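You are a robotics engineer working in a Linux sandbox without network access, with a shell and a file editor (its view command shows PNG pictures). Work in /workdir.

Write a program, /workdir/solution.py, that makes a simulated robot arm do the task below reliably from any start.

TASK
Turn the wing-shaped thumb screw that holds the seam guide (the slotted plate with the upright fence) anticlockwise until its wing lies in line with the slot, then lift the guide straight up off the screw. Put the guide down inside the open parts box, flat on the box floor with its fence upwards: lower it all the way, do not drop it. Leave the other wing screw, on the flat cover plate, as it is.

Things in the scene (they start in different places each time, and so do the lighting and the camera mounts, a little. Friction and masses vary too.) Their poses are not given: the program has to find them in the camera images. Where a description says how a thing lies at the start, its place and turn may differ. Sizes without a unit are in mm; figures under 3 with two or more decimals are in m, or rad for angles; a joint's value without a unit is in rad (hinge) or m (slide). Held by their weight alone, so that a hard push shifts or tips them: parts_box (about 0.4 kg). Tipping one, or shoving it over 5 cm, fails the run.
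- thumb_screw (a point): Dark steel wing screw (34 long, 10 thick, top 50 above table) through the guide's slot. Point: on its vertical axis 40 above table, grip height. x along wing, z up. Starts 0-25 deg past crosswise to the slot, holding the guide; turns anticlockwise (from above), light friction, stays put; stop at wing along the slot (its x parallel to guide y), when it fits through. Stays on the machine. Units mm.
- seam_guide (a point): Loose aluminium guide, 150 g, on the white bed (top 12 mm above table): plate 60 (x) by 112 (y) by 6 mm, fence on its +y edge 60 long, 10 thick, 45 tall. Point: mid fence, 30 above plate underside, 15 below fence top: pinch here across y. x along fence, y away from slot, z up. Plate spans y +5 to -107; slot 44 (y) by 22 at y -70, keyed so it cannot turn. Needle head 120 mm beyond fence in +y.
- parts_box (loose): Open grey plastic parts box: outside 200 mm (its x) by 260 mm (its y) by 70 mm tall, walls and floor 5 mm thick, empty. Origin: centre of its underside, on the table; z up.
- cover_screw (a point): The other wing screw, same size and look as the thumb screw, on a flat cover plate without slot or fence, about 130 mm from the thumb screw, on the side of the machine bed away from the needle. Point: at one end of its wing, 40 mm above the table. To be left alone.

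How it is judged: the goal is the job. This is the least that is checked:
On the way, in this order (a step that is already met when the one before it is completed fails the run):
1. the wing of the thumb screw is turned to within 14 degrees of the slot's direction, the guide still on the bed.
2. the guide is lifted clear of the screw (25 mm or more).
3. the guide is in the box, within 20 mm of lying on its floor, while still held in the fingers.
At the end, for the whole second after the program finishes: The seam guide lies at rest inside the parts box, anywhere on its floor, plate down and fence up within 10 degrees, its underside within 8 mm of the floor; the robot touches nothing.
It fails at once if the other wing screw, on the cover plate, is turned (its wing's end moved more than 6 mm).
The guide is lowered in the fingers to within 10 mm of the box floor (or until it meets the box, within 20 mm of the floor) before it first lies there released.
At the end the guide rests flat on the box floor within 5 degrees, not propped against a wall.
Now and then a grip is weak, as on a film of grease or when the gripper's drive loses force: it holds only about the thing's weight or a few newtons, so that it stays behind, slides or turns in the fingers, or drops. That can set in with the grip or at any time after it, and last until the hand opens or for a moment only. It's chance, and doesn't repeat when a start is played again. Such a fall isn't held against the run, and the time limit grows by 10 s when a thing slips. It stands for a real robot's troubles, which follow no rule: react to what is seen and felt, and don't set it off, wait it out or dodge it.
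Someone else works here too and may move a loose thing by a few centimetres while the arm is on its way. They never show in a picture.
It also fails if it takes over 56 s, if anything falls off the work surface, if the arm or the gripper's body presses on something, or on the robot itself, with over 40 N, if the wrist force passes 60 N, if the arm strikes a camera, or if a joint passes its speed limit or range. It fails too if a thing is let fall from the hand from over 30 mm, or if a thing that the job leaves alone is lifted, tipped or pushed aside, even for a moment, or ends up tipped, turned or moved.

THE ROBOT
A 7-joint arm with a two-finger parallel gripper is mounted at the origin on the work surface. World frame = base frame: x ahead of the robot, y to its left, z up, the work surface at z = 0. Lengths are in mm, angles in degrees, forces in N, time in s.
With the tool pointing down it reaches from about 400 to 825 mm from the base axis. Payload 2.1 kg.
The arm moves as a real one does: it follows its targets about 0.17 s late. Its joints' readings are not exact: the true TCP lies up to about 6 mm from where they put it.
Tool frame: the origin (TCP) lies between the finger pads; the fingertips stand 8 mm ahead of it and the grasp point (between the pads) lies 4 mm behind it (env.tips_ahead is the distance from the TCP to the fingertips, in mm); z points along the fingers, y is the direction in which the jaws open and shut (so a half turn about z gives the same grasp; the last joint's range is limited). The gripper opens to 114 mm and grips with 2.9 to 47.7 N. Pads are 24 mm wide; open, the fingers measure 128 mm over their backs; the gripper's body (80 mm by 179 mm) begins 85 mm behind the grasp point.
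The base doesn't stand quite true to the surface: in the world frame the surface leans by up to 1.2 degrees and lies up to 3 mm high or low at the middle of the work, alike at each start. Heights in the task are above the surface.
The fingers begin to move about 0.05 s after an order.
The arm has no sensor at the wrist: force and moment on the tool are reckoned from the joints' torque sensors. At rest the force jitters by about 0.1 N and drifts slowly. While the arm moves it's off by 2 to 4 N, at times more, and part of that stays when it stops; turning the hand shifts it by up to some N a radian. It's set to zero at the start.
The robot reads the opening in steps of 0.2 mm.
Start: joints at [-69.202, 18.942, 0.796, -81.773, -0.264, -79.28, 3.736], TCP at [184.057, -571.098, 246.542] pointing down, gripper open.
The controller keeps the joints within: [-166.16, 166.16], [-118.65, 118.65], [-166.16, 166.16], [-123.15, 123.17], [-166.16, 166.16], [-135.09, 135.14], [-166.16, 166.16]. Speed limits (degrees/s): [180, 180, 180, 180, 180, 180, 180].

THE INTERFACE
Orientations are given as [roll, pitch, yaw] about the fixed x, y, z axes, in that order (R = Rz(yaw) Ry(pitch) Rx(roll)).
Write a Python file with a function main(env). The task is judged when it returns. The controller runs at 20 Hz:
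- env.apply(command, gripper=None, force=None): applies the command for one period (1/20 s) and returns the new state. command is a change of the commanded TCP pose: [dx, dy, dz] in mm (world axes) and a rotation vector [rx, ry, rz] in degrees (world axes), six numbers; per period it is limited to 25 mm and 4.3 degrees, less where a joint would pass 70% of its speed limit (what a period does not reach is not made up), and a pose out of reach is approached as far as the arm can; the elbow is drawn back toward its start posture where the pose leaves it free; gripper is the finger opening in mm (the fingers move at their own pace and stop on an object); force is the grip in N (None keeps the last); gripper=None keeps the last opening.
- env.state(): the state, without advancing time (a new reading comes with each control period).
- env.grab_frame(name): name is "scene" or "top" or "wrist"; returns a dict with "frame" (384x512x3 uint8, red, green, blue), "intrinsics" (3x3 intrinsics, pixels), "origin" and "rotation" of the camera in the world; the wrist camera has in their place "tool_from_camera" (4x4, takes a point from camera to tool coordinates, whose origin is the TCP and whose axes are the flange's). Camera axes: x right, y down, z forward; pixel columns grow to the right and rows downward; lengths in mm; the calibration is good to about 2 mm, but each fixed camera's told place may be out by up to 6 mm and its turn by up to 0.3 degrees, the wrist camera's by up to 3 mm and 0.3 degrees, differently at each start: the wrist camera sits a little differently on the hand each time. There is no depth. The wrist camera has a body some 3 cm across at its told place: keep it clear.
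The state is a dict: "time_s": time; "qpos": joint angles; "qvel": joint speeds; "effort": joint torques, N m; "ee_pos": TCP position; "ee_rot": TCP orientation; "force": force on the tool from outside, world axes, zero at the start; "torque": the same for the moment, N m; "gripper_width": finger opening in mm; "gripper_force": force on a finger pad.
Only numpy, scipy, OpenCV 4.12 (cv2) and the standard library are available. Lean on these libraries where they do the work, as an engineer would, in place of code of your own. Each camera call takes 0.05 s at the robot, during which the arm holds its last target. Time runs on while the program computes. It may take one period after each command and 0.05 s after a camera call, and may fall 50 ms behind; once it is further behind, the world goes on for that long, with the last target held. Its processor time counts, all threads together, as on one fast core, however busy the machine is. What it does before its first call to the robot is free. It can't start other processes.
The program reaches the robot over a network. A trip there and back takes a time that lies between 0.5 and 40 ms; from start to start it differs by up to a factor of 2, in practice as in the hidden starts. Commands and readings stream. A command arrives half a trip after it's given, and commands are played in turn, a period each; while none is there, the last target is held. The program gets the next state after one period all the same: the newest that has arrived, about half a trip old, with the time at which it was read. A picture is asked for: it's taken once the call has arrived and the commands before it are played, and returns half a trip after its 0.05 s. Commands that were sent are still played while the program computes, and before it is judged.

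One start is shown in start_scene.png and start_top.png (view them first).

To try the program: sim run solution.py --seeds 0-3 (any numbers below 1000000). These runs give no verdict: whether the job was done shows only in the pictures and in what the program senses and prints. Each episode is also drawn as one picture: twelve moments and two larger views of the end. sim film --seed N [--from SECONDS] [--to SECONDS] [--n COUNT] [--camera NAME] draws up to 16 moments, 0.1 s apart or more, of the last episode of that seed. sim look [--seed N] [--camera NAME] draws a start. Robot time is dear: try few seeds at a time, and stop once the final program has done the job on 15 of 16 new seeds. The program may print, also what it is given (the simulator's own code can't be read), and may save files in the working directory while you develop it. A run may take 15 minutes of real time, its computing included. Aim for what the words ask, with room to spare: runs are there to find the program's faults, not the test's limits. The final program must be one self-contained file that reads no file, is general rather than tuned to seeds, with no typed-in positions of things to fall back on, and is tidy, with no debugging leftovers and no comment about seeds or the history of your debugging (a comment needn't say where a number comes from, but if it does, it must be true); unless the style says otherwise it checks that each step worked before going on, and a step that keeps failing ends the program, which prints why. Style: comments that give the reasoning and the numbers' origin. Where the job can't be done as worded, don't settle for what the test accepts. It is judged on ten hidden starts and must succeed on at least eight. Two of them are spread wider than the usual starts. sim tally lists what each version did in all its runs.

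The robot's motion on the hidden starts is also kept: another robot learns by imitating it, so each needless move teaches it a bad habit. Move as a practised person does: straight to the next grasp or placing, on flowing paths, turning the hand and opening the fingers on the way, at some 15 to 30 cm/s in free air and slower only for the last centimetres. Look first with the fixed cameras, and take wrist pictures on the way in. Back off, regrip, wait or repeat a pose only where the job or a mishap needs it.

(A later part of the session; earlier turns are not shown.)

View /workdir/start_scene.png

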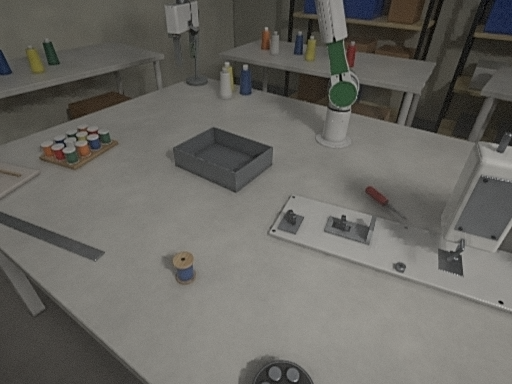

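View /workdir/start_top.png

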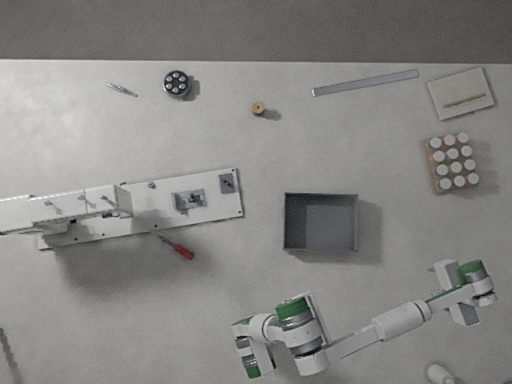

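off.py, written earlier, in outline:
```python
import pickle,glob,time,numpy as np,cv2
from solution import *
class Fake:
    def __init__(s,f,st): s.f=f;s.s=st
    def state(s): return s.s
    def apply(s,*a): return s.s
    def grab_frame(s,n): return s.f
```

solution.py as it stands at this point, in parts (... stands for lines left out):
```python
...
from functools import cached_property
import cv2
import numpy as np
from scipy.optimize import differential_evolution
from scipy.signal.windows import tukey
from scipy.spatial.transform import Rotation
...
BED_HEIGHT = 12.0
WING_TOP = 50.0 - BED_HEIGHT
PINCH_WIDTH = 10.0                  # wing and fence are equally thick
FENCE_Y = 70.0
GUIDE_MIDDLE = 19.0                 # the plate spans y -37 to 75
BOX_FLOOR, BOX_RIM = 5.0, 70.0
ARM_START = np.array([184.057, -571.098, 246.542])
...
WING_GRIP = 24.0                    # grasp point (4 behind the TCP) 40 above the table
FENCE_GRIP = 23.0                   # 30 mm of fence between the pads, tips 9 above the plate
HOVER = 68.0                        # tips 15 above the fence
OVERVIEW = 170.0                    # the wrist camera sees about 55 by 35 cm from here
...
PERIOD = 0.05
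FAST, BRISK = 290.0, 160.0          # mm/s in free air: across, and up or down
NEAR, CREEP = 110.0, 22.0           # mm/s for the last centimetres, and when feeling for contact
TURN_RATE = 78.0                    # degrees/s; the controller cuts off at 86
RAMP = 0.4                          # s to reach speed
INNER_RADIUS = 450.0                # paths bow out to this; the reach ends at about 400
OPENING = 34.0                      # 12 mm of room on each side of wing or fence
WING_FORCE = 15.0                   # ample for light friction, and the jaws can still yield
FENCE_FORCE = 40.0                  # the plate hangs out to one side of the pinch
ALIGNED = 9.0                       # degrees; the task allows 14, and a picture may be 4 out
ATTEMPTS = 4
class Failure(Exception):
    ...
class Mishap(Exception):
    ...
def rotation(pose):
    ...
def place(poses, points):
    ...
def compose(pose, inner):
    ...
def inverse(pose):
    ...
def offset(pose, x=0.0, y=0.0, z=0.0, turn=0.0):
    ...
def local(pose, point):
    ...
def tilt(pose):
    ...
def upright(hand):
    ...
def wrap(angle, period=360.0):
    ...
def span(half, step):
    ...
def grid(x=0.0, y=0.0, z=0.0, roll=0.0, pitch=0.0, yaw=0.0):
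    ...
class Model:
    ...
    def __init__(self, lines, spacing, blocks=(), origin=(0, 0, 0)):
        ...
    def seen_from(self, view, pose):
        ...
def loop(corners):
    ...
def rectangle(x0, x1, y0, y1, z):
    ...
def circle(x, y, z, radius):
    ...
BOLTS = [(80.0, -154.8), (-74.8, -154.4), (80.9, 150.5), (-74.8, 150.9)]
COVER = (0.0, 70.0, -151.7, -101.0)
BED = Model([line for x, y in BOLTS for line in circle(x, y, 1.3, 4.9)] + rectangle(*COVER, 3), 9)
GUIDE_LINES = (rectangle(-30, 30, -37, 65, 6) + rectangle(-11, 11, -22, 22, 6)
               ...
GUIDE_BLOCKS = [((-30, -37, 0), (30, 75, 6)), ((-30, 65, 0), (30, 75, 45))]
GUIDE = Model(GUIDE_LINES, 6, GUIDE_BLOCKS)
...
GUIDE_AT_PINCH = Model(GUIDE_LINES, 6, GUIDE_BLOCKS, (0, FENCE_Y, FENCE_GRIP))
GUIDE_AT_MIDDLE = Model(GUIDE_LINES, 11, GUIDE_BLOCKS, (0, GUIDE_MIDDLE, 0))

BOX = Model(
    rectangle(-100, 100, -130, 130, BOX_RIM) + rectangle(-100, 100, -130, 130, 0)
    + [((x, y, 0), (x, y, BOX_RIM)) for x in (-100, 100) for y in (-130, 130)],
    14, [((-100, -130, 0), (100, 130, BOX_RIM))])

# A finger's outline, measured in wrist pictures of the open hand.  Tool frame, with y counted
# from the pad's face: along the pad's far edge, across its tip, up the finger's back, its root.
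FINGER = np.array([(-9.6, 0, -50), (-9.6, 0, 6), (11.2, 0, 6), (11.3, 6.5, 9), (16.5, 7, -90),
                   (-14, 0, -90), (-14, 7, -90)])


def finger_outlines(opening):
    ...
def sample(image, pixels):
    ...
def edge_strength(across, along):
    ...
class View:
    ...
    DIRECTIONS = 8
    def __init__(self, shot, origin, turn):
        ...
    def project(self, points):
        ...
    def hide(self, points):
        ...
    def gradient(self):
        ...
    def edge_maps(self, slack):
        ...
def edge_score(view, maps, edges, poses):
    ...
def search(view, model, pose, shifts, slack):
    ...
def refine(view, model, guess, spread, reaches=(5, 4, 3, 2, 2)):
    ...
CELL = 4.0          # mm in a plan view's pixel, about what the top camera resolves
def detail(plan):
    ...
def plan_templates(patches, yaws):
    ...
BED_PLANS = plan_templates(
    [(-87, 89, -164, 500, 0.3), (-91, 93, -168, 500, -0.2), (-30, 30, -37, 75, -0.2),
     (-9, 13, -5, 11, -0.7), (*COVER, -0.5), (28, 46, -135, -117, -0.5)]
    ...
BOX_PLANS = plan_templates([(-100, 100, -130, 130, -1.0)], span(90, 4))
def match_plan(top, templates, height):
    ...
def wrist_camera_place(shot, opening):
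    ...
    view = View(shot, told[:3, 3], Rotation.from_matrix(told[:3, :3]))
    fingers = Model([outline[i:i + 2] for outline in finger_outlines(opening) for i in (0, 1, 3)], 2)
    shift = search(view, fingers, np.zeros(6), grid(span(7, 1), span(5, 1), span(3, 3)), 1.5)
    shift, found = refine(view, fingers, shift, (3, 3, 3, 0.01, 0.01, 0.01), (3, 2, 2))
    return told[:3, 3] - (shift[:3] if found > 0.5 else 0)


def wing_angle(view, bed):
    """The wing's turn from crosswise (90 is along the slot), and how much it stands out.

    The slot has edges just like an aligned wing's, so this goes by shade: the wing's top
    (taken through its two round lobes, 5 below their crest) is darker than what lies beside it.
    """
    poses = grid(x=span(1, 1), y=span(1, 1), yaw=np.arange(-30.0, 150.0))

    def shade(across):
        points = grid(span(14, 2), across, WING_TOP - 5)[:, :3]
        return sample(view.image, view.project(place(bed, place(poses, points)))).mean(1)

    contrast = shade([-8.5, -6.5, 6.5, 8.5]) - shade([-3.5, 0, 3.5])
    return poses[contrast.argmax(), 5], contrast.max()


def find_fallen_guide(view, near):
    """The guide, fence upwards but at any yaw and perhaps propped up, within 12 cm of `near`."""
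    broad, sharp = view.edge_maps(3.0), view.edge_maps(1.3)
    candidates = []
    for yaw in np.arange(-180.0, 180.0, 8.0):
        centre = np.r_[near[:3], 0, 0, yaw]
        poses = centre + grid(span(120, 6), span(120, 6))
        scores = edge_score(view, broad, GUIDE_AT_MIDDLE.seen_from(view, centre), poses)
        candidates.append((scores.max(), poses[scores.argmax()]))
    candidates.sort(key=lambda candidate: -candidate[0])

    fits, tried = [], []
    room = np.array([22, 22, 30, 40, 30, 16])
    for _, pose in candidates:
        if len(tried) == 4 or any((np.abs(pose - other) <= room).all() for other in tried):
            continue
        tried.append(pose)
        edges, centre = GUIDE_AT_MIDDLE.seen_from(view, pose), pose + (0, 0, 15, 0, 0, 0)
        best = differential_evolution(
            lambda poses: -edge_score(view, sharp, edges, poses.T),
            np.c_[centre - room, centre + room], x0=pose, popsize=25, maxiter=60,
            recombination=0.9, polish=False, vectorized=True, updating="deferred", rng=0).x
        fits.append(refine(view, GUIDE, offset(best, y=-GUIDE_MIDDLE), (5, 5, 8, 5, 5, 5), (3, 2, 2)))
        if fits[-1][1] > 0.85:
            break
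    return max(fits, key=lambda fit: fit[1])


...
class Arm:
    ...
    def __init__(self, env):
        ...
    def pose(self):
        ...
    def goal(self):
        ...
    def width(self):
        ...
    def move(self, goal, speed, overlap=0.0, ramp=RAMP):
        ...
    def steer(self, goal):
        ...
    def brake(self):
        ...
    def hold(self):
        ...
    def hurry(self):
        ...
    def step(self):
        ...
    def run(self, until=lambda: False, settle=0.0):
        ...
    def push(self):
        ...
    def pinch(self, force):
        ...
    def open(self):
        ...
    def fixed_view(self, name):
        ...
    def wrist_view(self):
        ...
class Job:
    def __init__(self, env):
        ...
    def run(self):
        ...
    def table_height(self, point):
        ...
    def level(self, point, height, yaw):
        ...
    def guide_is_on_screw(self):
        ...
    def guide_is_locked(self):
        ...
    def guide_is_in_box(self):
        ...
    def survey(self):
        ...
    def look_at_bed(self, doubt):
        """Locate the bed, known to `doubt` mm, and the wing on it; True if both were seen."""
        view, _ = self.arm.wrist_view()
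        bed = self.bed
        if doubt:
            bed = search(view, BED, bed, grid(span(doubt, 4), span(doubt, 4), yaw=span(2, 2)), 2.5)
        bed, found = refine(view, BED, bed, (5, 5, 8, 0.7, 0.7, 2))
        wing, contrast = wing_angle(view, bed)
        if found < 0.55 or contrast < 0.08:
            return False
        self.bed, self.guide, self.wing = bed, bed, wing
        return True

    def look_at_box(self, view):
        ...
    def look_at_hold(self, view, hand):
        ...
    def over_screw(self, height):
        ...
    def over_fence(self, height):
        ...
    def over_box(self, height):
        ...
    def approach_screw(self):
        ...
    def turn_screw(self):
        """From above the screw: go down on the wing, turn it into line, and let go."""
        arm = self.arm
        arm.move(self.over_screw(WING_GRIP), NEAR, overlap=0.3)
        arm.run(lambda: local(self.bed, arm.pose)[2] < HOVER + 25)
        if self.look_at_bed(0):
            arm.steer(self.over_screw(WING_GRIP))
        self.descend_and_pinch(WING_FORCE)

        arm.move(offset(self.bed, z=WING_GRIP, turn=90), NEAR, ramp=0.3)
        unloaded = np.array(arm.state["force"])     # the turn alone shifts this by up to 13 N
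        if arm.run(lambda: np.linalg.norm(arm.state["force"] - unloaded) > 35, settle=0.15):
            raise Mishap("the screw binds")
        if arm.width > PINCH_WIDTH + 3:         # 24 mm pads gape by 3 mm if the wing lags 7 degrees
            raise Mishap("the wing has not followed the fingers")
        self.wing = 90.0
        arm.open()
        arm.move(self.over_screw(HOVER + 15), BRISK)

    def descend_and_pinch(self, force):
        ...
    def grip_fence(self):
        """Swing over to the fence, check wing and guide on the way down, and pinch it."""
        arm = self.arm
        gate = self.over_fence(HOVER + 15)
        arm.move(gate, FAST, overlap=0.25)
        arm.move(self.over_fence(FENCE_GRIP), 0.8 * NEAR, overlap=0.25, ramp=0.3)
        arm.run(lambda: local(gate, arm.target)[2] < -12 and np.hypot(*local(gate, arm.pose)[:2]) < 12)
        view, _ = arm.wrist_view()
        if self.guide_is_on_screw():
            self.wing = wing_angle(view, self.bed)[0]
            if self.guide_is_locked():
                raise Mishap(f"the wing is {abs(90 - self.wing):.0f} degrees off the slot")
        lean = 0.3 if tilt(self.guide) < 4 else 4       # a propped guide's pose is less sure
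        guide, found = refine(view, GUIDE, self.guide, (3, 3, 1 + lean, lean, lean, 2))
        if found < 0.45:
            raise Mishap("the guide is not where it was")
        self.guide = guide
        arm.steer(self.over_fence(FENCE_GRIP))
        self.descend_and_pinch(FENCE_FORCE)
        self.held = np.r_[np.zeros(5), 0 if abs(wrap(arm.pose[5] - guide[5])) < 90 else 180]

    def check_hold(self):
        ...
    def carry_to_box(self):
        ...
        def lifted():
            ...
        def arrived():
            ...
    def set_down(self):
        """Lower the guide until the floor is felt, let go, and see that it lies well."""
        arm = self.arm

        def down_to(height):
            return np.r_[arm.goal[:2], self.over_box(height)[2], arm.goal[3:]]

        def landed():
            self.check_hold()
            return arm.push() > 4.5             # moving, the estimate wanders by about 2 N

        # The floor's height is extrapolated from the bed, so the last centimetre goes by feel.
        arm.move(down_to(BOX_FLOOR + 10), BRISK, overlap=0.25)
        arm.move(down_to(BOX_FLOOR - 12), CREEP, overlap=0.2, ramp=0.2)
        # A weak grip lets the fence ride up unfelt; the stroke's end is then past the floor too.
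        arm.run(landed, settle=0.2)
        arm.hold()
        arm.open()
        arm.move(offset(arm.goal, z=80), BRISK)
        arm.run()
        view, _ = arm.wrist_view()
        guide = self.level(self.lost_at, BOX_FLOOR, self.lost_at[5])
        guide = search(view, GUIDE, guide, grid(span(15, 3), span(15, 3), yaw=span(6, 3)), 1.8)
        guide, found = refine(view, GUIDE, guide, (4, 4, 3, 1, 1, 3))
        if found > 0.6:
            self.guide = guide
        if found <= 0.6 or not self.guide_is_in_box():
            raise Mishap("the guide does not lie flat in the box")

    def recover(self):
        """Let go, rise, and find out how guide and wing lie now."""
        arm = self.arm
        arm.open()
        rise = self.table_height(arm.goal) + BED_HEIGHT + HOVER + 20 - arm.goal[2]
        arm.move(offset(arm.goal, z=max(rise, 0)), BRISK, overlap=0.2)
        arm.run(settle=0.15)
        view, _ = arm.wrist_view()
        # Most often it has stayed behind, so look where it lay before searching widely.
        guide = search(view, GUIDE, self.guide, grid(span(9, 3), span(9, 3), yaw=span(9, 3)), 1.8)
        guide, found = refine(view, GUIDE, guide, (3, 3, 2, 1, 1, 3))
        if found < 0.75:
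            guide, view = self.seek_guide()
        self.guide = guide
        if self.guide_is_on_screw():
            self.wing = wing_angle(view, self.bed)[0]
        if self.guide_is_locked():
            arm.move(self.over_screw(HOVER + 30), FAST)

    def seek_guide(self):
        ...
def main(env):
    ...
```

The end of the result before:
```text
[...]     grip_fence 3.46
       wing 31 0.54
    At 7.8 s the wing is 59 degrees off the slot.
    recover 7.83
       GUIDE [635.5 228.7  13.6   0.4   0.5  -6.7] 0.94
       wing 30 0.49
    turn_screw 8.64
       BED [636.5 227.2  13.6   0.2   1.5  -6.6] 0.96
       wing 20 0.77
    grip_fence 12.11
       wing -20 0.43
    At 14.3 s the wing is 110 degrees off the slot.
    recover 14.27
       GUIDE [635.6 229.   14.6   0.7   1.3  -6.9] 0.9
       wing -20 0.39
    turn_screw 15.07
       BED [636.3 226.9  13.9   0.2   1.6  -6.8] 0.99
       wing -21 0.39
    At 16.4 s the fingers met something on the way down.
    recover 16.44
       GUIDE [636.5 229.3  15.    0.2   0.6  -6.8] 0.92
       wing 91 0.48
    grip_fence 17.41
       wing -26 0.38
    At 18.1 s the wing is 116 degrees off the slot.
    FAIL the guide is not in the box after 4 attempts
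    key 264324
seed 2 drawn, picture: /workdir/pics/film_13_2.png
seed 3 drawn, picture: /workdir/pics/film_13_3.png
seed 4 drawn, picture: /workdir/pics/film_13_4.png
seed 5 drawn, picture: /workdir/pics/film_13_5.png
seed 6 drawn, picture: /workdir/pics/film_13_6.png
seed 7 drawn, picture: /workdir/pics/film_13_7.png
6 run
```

```bash
cd /workdir; cat > wv.py <<'E'
from off import *
def views(k,kinds=('BED','GUIDE')):
    d=pickle.load(open(k if k.endswith('pkl') else 'd/r_%s.pkl'%k,'rb'))
    for i,n,r,o,ax,fr in d['fits']:
        if n in kinds:
            v=View(d['pics'][i][1],o,Rotation.from_matrix(ax));v.free=fr.astype(np.float32);v.rgb=d['pics'][i][1]['frame'];v.i=i;yield v,n,r,d
if __name__=='__main__':
  import sys;o=[]
  for k in sys.argv[1:]:
    for v,n,r,d in views(k):
        if n=='BED':bed=r[0]
        if np.linalg.norm(r[0][:2]-bed[:2])>20: continue
        c=v.project(offset(bed,z=25)[:3]);im=cv2.resize(cv2.getRectSubPix(v.rgb[...,::-1].copy(),(80,80),tuple(c)),None,fx=4,fy=4,interpolation=cv2.INTER_CUBIC)
        cv2.circle(im,tuple(((v.project(offset(bed,z=33)[:3])-c)*4+160).astype(int).tolist()),2,(0,0,255),-1);o.append(im)
  o+=[o[0]*0]*(-len(o)%6);cv2.imwrite('m.png',np.vstack([np.hstack(o[i:i+6]) for i in range(0,len(o),6)]))
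E
python3 wv.py 277550 264324 267683 268771 279164; python3 -c "
from wv import *
o=[draw(v,[({'BED':BED,'BOX':BOX}[n],r[0],(0,255,0))]) for k in ('277550','264324') for v,n,r,d in list(views(k,['BED']))[:2]]
cv2.imwrite('m2.png',np.vstack([np.hstack(o[:2]),np.hstack(o[2:])]))"
```

View /workdir/m.png

View /workdir/m2.png

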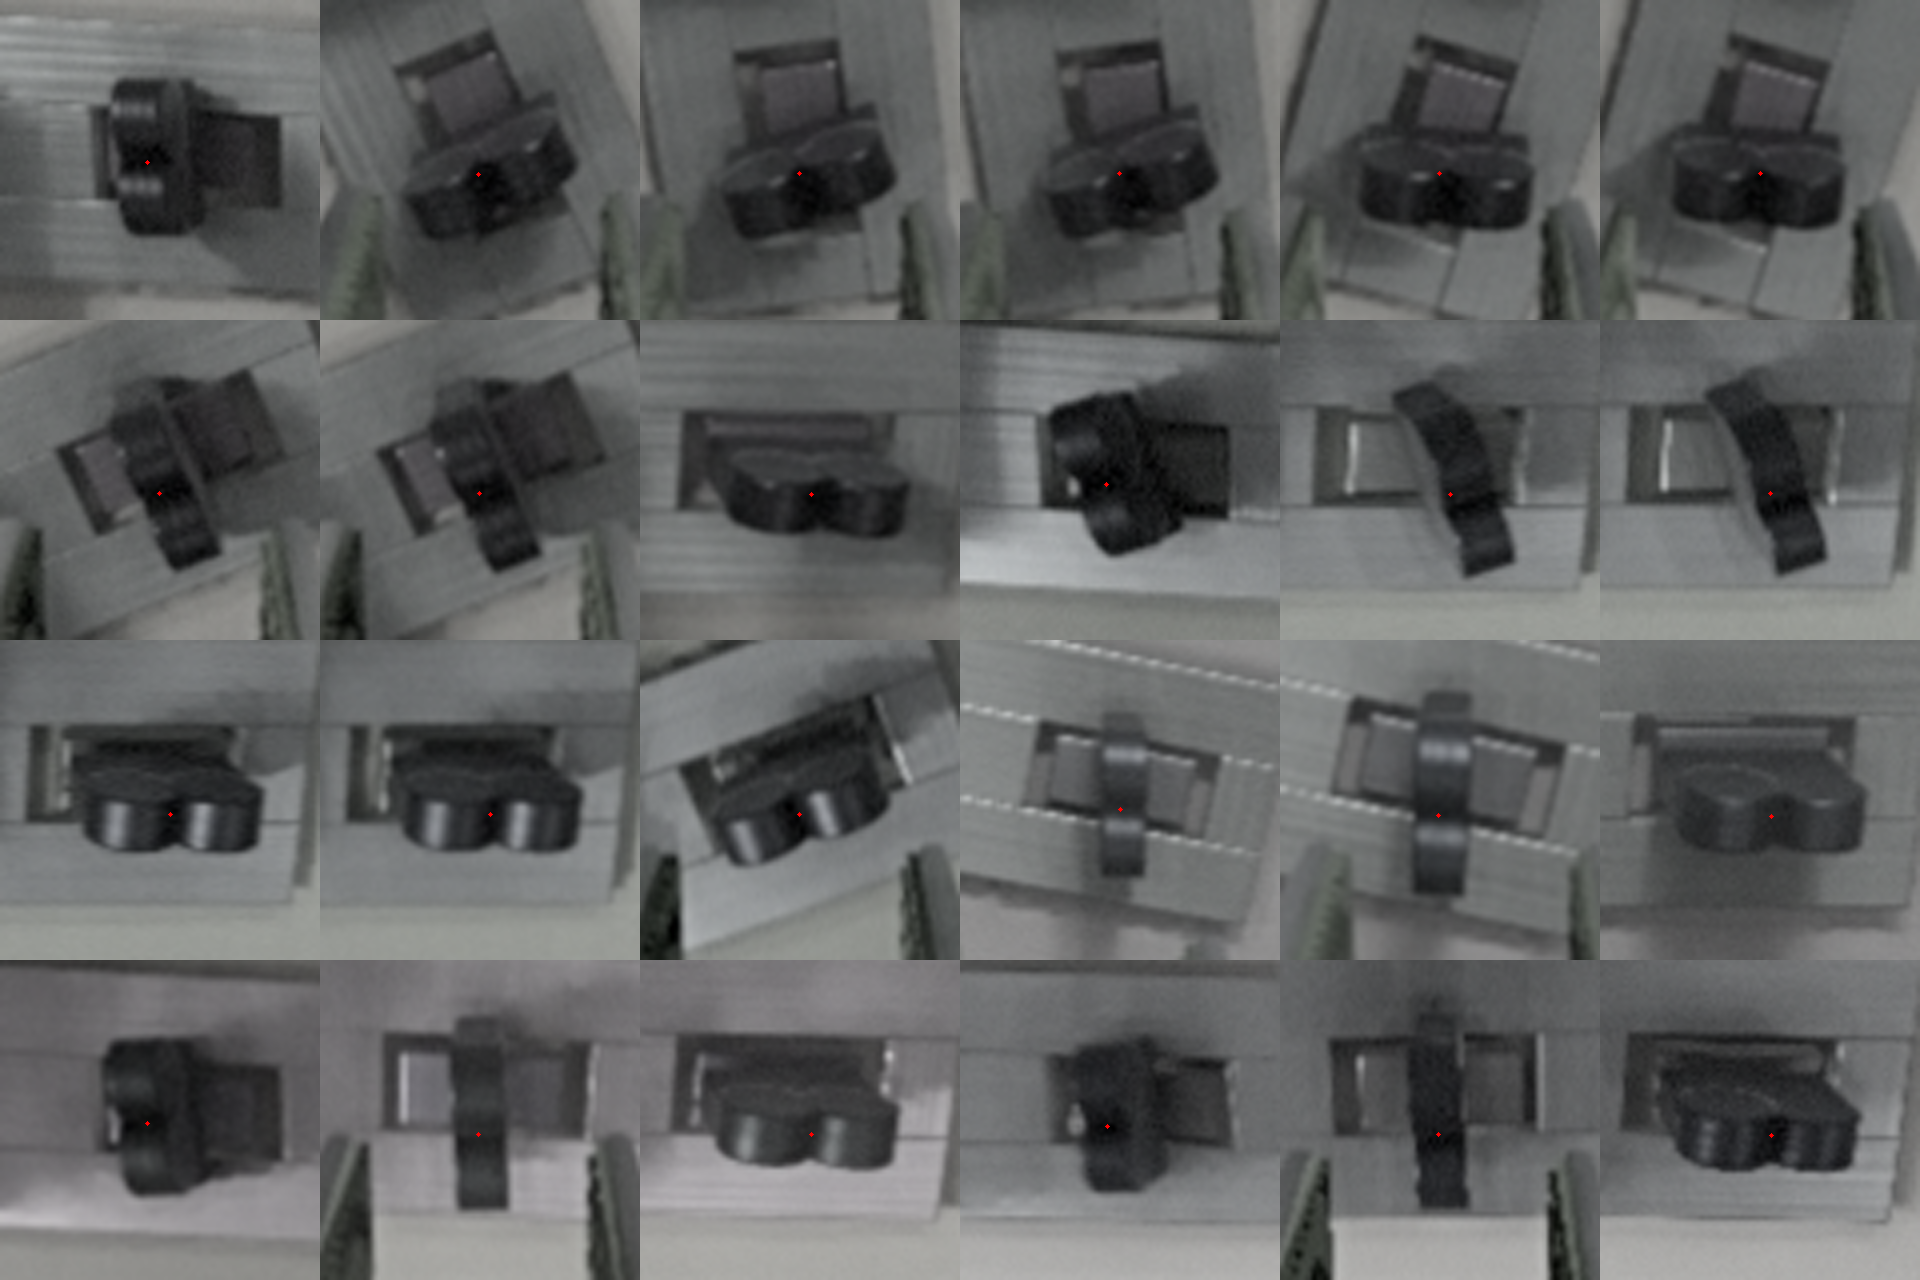

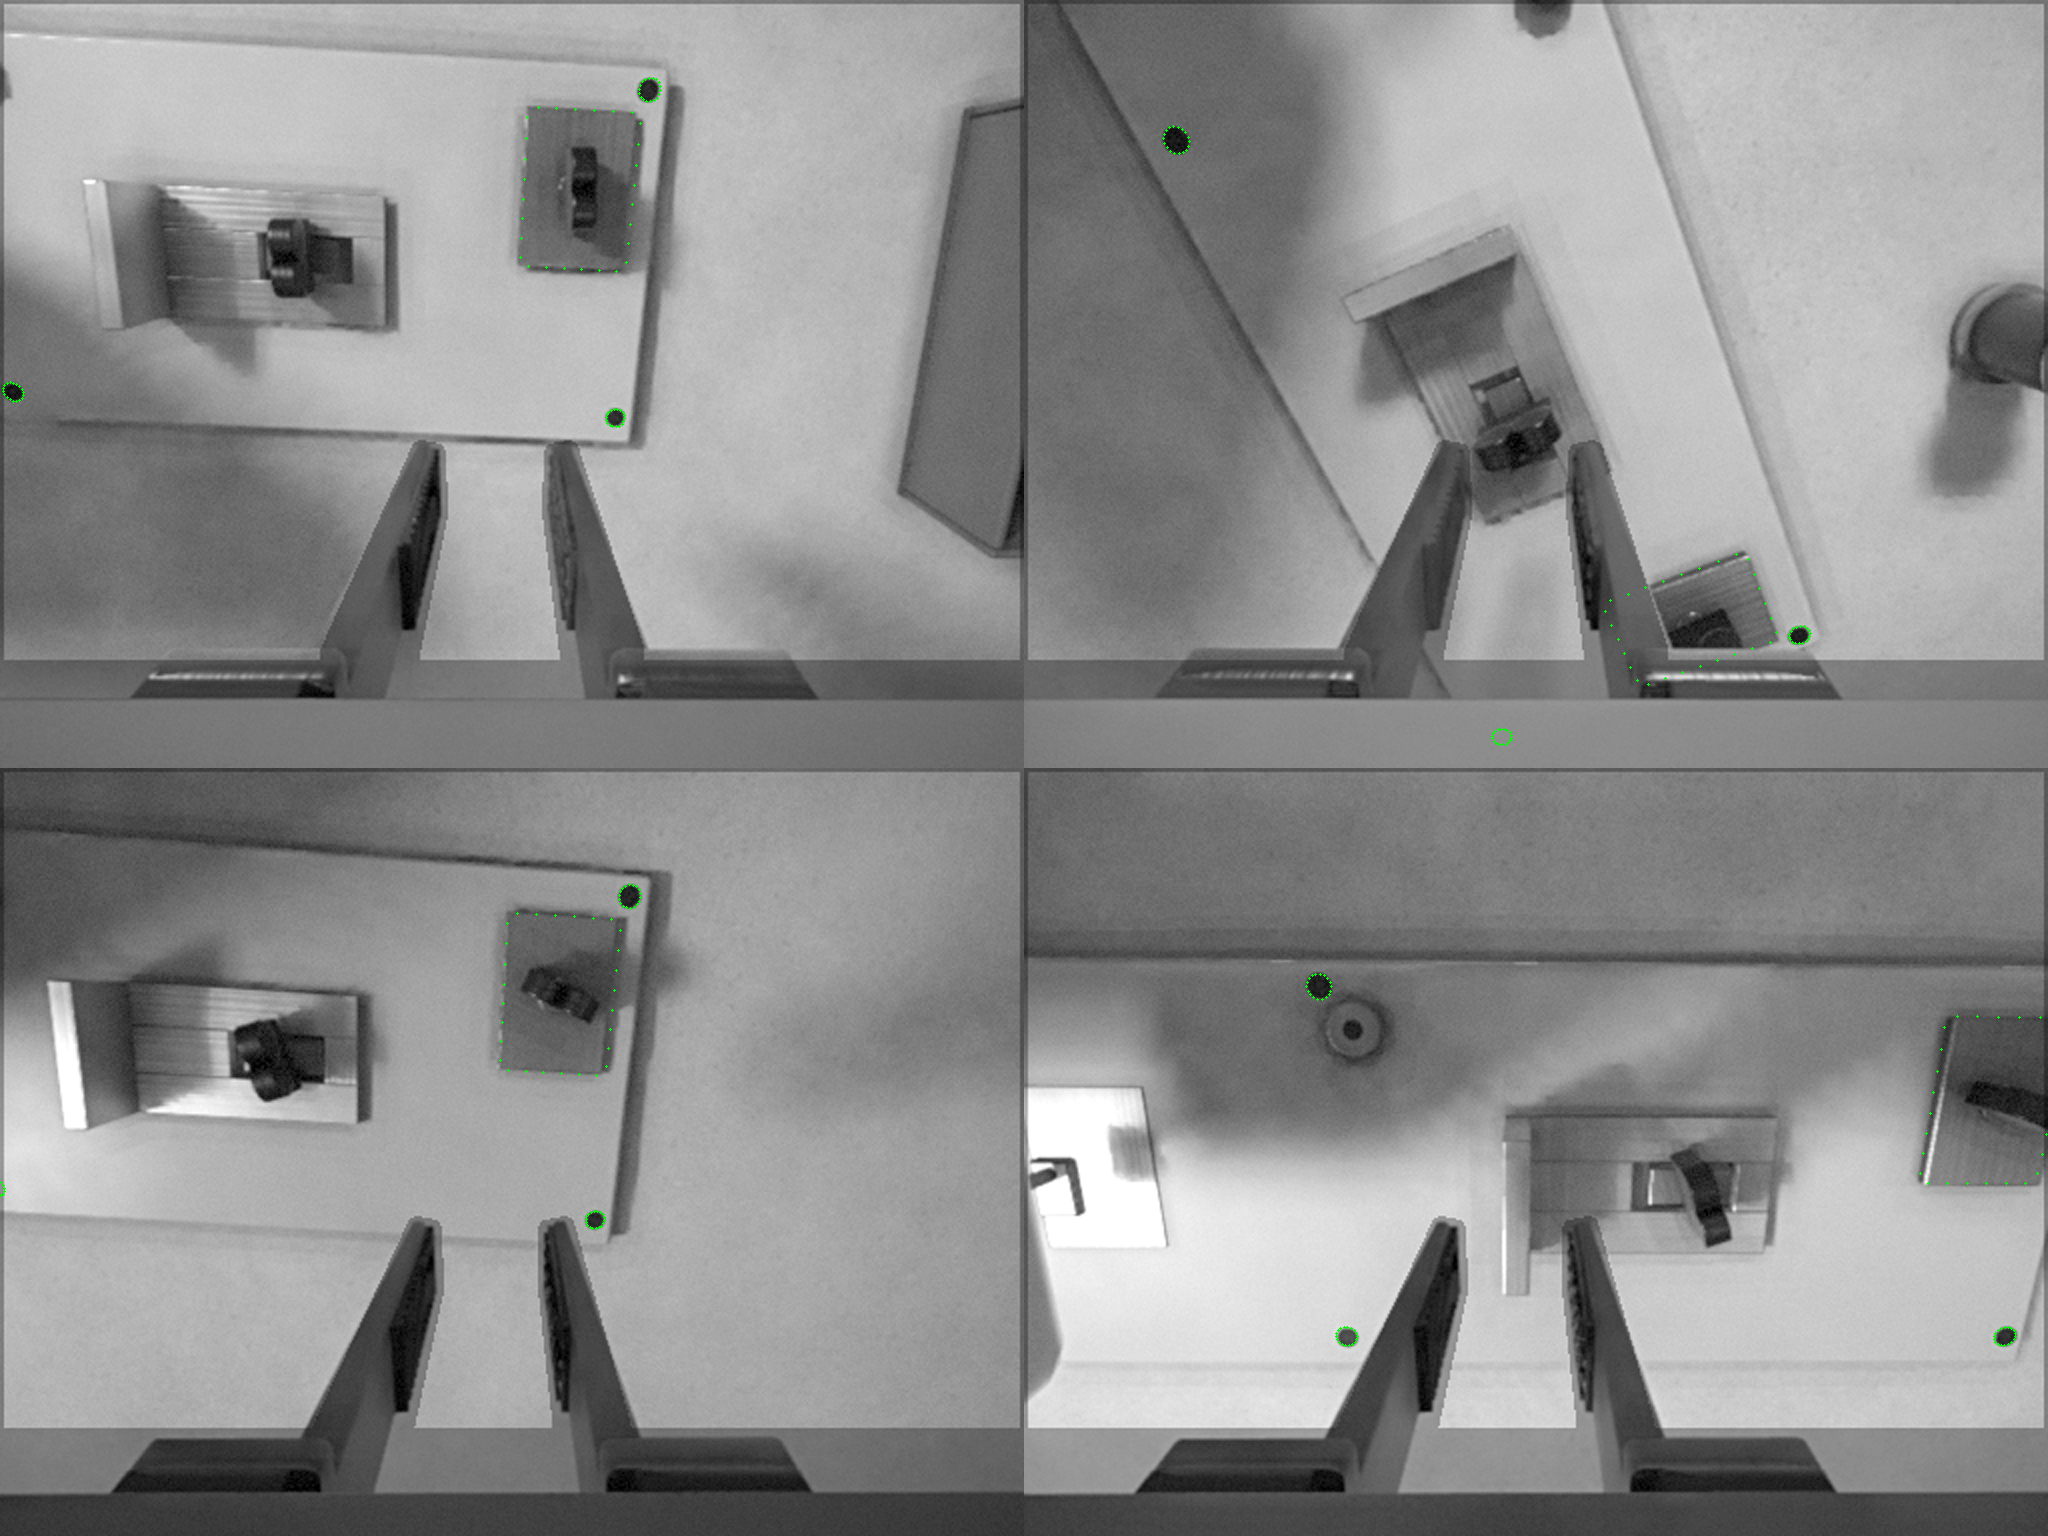

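```bash
cd /workdir; cat > wt.py <<'E'
from wv import *
V=[]
for f in sorted(glob.glob('d/r_*')):
    for v,n,r,d in views(f):
        if n=='BED':bed=r[0]
        if np.linalg.norm(r[0][:2]-bed[:2])<20: V.append((f[4:10],v,bed))
def body(cx=8,r=9,cz=29,bx=17,bz=7,t=5,ox=0,oy=0):
    a=np.radians(np.arange(-20,91,22));pr=[(cx+r*np.cos(k),cz+r*np.sin(k)) for k in a]+[(bx,bz)]
    return np.array([(s*x,y,z) for x,z in pr for s in(-1,1) for y in(-t,t)]),ox,oy
def wa(view,bed,B,angles,sh=1):
    B,ox,oy=B;O=[]
    for px in view.project(place(bed,place(grid(ox,oy,yaw=angles),B))).astype(np.float32):
        h=cv2.convexHull(px)[:,0];h=np.vstack([h,h[:1]]);run=np.r_[0,np.cumsum(np.hypot(*np.diff(h,axis=0).T))]
        u=np.linspace(0,run[-1],81);O.append(np.c_[np.interp(u,run,h[:,0]),np.interp(u,run,h[:,1])])
    O=np.array(O);al=np.diff(O,axis=1);P=O[:,:-1]+al/2;al/=np.linalg.norm(al,axis=2,keepdims=True);S=[]
    for d in grid(span(sh,1),span(sh,1))[:,:2]*.8:
        gx,gy=(sample(g,P+d) for g in view.gradient)
        S.append(edge_strength(np.maximum(gx*al[...,1]-gy*al[...,0],0),gx*al[...,0]+gy*al[...,1]).mean(1))
    return np.max(S,0)
A=np.arange(-30.,150)
def show(B):
    L=[];last=0
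    for k,v,b in V:
        s=wa(v,b,B,A);a=A[s.argmax()];L.append(a);print(('\n'+k if k!=last else ''),'%d(%.2f/%.2f)'%(a,s.max(),s[abs(wrap(A-a,180))>20].max()),end='');last=k
    print();return L
L=show(body())
from scipy.optimize import minimize
r=minimize(lambda x:-np.mean([wa(v,b,body(*x),a+span(4,2),0).max() for (k,v,b),a in zip(V,L)]),[8,9,29,17,7,5,0,0],method='L-BFGS-B',options=dict(eps=.1,maxiter=30));print(r.x,r.fun);show(body(*r.x))
E
python3 wt.py
```

```text

264324 27(0.69/0.51) 8(0.33/0.28) 20(0.56/0.31) 79(0.51/0.45) 88(0.52/0.38) 89(0.51/0.34)
267683 10(0.51/0.27) 13(0.60/0.25) 88(0.67/0.34)
268771 10(0.63/0.50) 4(0.73/0.27) 89(0.55/0.30)
277550 2(0.58/0.42) 15(0.41/0.36) 3(0.37/0.37) 26(0.38/0.37) -3(0.35/0.33) 30(0.38/0.37) -2(0.47/0.25) -2(0.49/0.27) 85(0.50/0.40)
279164 0(0.62/0.47) 0(0.68/0.31) 88(0.63/0.35)
284984 18(0.65/0.37) 17(0.65/0.30) 89(0.62/0.28)
292201 9(0.63/0.49) 6(0.73/0.33) 88(0.60/0.37)
304737 7(0.65/0.47) 8(0.71/0.37) 87(0.67/0.37)
[ 6.68  9.61 31.59 15.96  7.73  4.45  0.35 -0.37] -0.5635225859739094

264324 27(0.72/0.50) 14(0.39/0.35) 18(0.65/0.36) 92(0.62/0.41) 91(0.64/0.38) 89(0.55/0.35)
267683 10(0.49/0.30) 13(0.58/0.25) 90(0.68/0.30)
268771 6(0.66/0.47) 6(0.75/0.29) 91(0.62/0.29)
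277550 0(0.58/0.41) 2(0.46/0.37) 6(0.49/0.40) 5(0.47/0.41) 22(0.44/0.44) 24(0.47/0.47) 1(0.52/0.27) 0(0.54/0.27) 89(0.67/0.45)
279164 -2(0.63/0.53) 3(0.77/0.29) 91(0.65/0.33)
284984 19(0.72/0.37) 19(0.68/0.32) 90(0.65/0.27)
292201 9(0.65/0.52) 5(0.79/0.36) 90(0.62/0.35)
304737 7(0.66/0.49) 10(0.73/0.35) 90(0.71/0.33)
```

```bash
cd /workdir; head -8 ed.py > edlib.py; cat > ed.py <<'E'
exec(open('edlib.py').read())
between('def wing_angle','def find_fallen','''def wing_angle(view, bed, expected):
    """The wing's turn from crosswise (90 is along the slot), and how well its outline fits.

    Its faces are broken up by highlights, so only the silhouette counts, and only where it is
    darker inside than out.
    """
    angles = np.arange(-14.0, 110.0, 2.0)
    outlines = []
    for corners in view.project(place(bed, place(grid(yaw=angles), WING))).astype(np.float32):
        hull = cv2.convexHull(corners)[:, 0]
        hull = np.vstack([hull, hull[:1]])
        length = np.r_[0, np.cumsum(np.linalg.norm(np.diff(hull, axis=0), axis=1))]
        outlines.append([np.interp(np.linspace(0, length[-1], 81), length, axis) for axis in hull.T])
    outlines = np.swapaxes(outlines, 1, 2)
    along = np.diff(outlines, axis=1)
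    pixels = outlines[:, :-1] + along / 2
    tx, ty = np.moveaxis(along / np.linalg.norm(along, axis=2, keepdims=True), 2, 0)
    scores = 0
    for shift in grid(span(1, 1), span(1, 1))[:, :2]:       # the bed's pose is good to a pixel
        gx, gy = (sample(g, pixels + shift) for g in view.gradient)
        outward = np.maximum(gx * ty - gy * tx, 0)
        scores = np.maximum(scores, edge_strength(outward, gx * tx + gy * ty).mean(1))
    # The shadowed slot can mimic a wing, so an unexpected angle has to win clearly.
    best = (scores * np.interp(np.abs(angles - expected), (13, 25), (1, 0.7))).argmax()
    return angles[best], scores[best]


''')
rep('''# A finger's outline,''','''# The wing's hull, fitted to wrist pictures: two round lobes on a bar just above the plate.
WING_PROFILE = [(16.0, 7.7)] + [(6.7 + 9.6 * np.cos(a), 31.6 + 9.6 * np.sin(a))
                                for a in np.radians(np.arange(-20, 91, 22))]
WING = np.array([(side * x, y, z) for x, z in WING_PROFILE for side in (-1, 1) for y in (-4.5, 4.5)])

# A finger's outline,''')
rep('''        wing, contrast = wing_angle(view, bed)
        if found < 0.55 or contrast < 0.08:''','''        wing, fit = wing_angle(view, bed, self.wing)
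        if found < 0.55 or fit < 0.2:           # clear views give over 0.8 and 0.4''')
s=s.replace('wing_angle(view, self.bed)[0]','wing_angle(view, self.bed, self.wing)[0]')
between('''        if arm.run(lambda: np.linalg.norm(arm.state["force"]''','''        arm.open()
        arm.move(self.over_screw(HOVER + 15)''','''        bound = arm.run(lambda: np.linalg.norm(arm.state["force"] - unloaded) > 35, settle=0.15)
        # The wing can only lag behind the 24 mm pads by prying them apart.
        lag = np.degrees(np.arctan(max(arm.width - PINCH_WIDTH, 0) / 24))
        self.wing = wrap(arm.pose[5] - self.bed[5]) - lag
        if bound or self.guide_is_locked():
            raise Mishap(f"the wing stopped {90 - self.wing:.0f} degrees short")
''')
rep("arm.move(self.over_screw(HOVER + 15), BRISK)","arm.move(offset(self.bed, z=HOVER + 15, turn=90), BRISK)")
open('solution.py','w').write(s)
E
python3 ed.py; sed -i '/^WING=/d' off.py; cat > wt2.py <<'E'
from wv import *
for f in sorted(glob.glob('d/r_*')):
    print();print(f,end=' ')
    for v,n,r,d in views(f):
        if n=='BED':bed=r[0]
        if np.linalg.norm(r[0][:2]-bed[:2])<20: t=time.time();print('%d/%d'%(wing_angle(v,bed,12.5)[0],wing_angle(v,bed,90)[0]),end=' ');t=time.time()-t
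print(t/2)
E
python3 wt2.py; cat solution.py tail.py > dev.py; sim run dev.py --seeds 5,7,8,9,10,11
```

```text

d/r_264324.pkl 24/28 6/6 18/18 90/90 90/90 88/88 
d/r_267683.pkl 10/10 12/12 92/92 
d/r_268771.pkl 6/6 6/6 90/90 
d/r_277550.pkl 0/-2 14/14 4/4 2/2 22/22 26/26 0/0 0/0 88/88 
d/r_279164.pkl 0/-2 4/4 92/92 
d/r_284984.pkl 18/18 18/18 90/90 
d/r_292201.pkl 10/10 6/6 92/92 
d/r_304737.pkl 6/6 10/10 90/90 0.0040740966796875
seed 5: ran (16.62 s, 0.16 s of it while the program computed)
  peaks (forces smoothed over 0.04 s; joint_speed as a share of its limit): {'wrist_N': 8.81, 'joint_speed': 0.43}
  printed:
       fing [-0.2  1.8  0.2 -0.   0.   0. ] 0.98
    approach_screw 0.23
       BED [603.5  69.5  11.6   0.4   0.2  -5.6] 1.0
       wing 2 0.58
    turn_screw 2.94
       BED [601.5  69.5  10.6   0.2   0.3  -5.7] 0.91
       wing 4 0.66
    grip_fence 6.51
       wing 88 0.69
       GUIDE [600.1  67.9  11.3   0.4   0.4  -5.6] 0.9
    carry_to_box 9.68
       BOX [ 556.2 -374.1   -5.4    0.8    0.1   -1.3] 0.96
       BOX [ 548.4 -381.4   -6.9   -0.     0.1   -1.1] 0.96
    set_down 12.31
       GUIDE [ 555.5 -392.6   -0.6    0.9    0.6   -1.6] 0.99
    DONE
    key 277550
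seed 7: ran (17.75 s, 0.23 s of it while the program computed)
  peaks (forces smoothed over 0.04 s; joint_speed as a share of its limit): {'wrist_N': 10.3, 'joint_speed': 0.42}
  printed:
       fing [-2.7  0.2 -0.8 -0.   0.  -0. ] 1.0
    approach_screw 0.23
       BED [636.9 228.2  12.3  -0.1  -0.1  -6.4] 0.94
       wing 22 0.69
    turn_screw 3.45
       BED [636.6 226.4  13.3   0.2   0.8  -6.8] 0.99
       wing 20 0.72
    grip_fence 6.72
       wing 90 0.60
       GUIDE [635.8 228.5  13.2   0.4   1.   -6.5] 0.87
    carry_to_box 9.88
       BOX [ 496.6 -384.4   -4.7    0.9    0.5   -6. ] 0.94
       BOX [ 504.8 -394.3    0.9    0.2    0.9   -5.6] 0.8
    set_down 13.23
       GUIDE [ 496.2 -403.6    0.7    0.5    0.9   -6.2] 0.97
    DONE
    key 264324
seed 8: ran (17.55 s, 0.12 s of it while the program computed)
  peaks (forces smoothed over 0.04 s; joint_speed as a share of its limit): {'wrist_N': 11.05, 'joint_speed': 0.44}; upsets: ['parts_box was moved 16 mm at 13.0 s']
  printed:
       fing [-3.1 -0.1 -0.5 -0.   0.   0. ] 1.0
    approach_screw 0.23
       BED [484.4 232.5  13.9  -0.2  -0.3   6. ] 0.79
       wing 16 0.73
    turn_screw 3.2
       BED [484.4 232.3  15.4   0.3   0.4   5.8] 0.91
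       wing 10 0.79
    grip_fence 6.67
       wing 88 0.61
       GUIDE [485.4 231.5  15.2   0.3   0.4   6. ] 0.9
    carry_to_box 9.83
       BOX [ 534.7 -395.3   -4.6    0.8    0.2   -7.4] 0.97
       BOX [ 534.2 -395.2   -2.     0.1    0.4   -7.6] 0.86
    set_down 13.07
       GUIDE [ 533.9 -414.7    0.7    0.6    0.4   -7.7] 1.0
    DONE
    key 299595
seed 9: ran (32.37 s, 0.11 s of it while the program computed)
  peaks (forces smoothed over 0.04 s; joint_speed as a share of its limit): {'wrist_N': 8.13, 'joint_speed': 0.44}
  printed:
       fing [-2.7  2.1 -0.9 -0.   0.  -0. ] 0.96
    approach_screw 0.23
       BED [569.4 244.1  15.7   0.1  -0.8   7.6] 0.8
       wing 62 0.32
    turn_screw 3.44
       BED [568.  242.4  15.4   0.9  -0.4   7.2] 0.81
       wing 18 0.39
    grip_fence 9.26
       wing 104 0.33
    At 11.4 s the wing is 14 degrees off the slot.
    recover 11.42
       GUIDE [574.1 245.4  16.6   1.1  -0.4   5.7] 0.92
       wing 108 0.29
    turn_screw 12.22
       BED [567.8 242.7  15.9   1.    0.1   7.2] 0.79
       wing 108 0.31
    grip_fence 15.94
       wing 104 0.29
    At 18.1 s the wing is 14 degrees off the slot.
    recover 18.11
       GUIDE [574.1 245.5  16.7   1.   -0.3   5.6] 0.92
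       wing 108 0.32
    turn_screw 18.92
       BED [567.6 242.8  15.6   0.8   0.    7.1] 0.81
       wing 106 0.30
    grip_fence 22.57
       wing 72 0.31
    At 24.7 s the wing is 18 degrees off the slot.
    recover 24.74
       GUIDE [574.  245.6  16.3   1.1  -0.1   5.6] 0.92
       wing 66 0.36
    turn_screw 25.56
       BED [567.7 242.9  16.1   1.    0.1   7.1] 0.78
       wing 64 0.35
    grip_fence 28.92
       wing 70 0.33
    At 31.1 s the wing is 20 degrees off the slot.
    FAIL the guide is not in the box after 4 attempts
    key 278094
seed 10: ran (16.62 s, 0.17 s of it while the program computed)
  peaks (forces smoothed over 0.04 s; joint_speed as a share of its limit): {'wrist_N': 12.6, 'joint_speed': 0.43}
  printed:
       fing [-4.  -1.   0.4 -0.   0.  -0. ] 0.97
    approach_screw 0.23
       BED [591.5  94.3  12.    0.3   0.3  -8.6] 0.97
       wing 26 0.66
    turn_screw 2.99
       BED [590.5  94.3  11.8   0.5   0.8  -8.6] 0.89
       wing 22 0.72
    grip_fence 6.3
       wing 90 0.61
       GUIDE [590.   92.1  10.6   0.6   0.7  -8.5] 0.9
    carry_to_box 9.46
       BOX [ 482.1 -341.1   -7.2    1.2    0.4    1.7] 0.97
       BOX [ 473.6 -349.8   -2.8    0.7    0.     1.3] 0.98
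    set_down 12.2
       GUIDE [ 484.8 -359.8    0.1    0.9    0.2    1.9] 0.99
    DONE
    key 304587
seed 11: ran (17.68 s, 0.17 s of it while the program computed)
  peaks (forces smoothed over 0.04 s; joint_speed as a share of its limit): {'wrist_N': 9.57, 'joint_speed': 0.47}
  printed:
       fing [-4.8  1.8  0.4 -0.   0.   0. ] 1.0
    approach_screw 0.24
       BED [556.1 248.1  11.6   0.2   0.2  -7.8] 0.56
       wing 0 0.30
    turn_screw 3.4
       BED [557.7 246.5  11.5   0.3  -0.4  -8.7] 0.46
       wing 12 0.43
    grip_fence 6.96
       wing 88 0.27
       GUIDE [558.4 250.5  12.6   0.1   0.2  -8.5] 0.62
    carry_to_box 10.12
       BOX [ 511.9 -378.3   -6.     1.     0.1    3.6] 0.94
    At 11.2 s the guide has shifted in the fingers.
       BOX [ 508.4 -386.3   -5.2    0.4    0.     3. ] 0.96
    set_down 13.37
       GUIDE [ 514.8 -398.1   -0.4    0.1   -0.     3.6] 0.98
    DONE
    key 274746
seed 5 drawn, picture: /workdir/pics/film_19_5.png
seed 7 drawn, picture: /workdir/pics/film_19_7.png
seed 8 drawn, picture: /workdir/pics/film_19_8.png
seed 9 drawn, picture: /workdir/pics/film_19_9.png
seed 10 drawn, picture: /workdir/pics/film_19_10.png
seed 11 drawn, picture: /workdir/pics/film_19_11.png
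6 run
```

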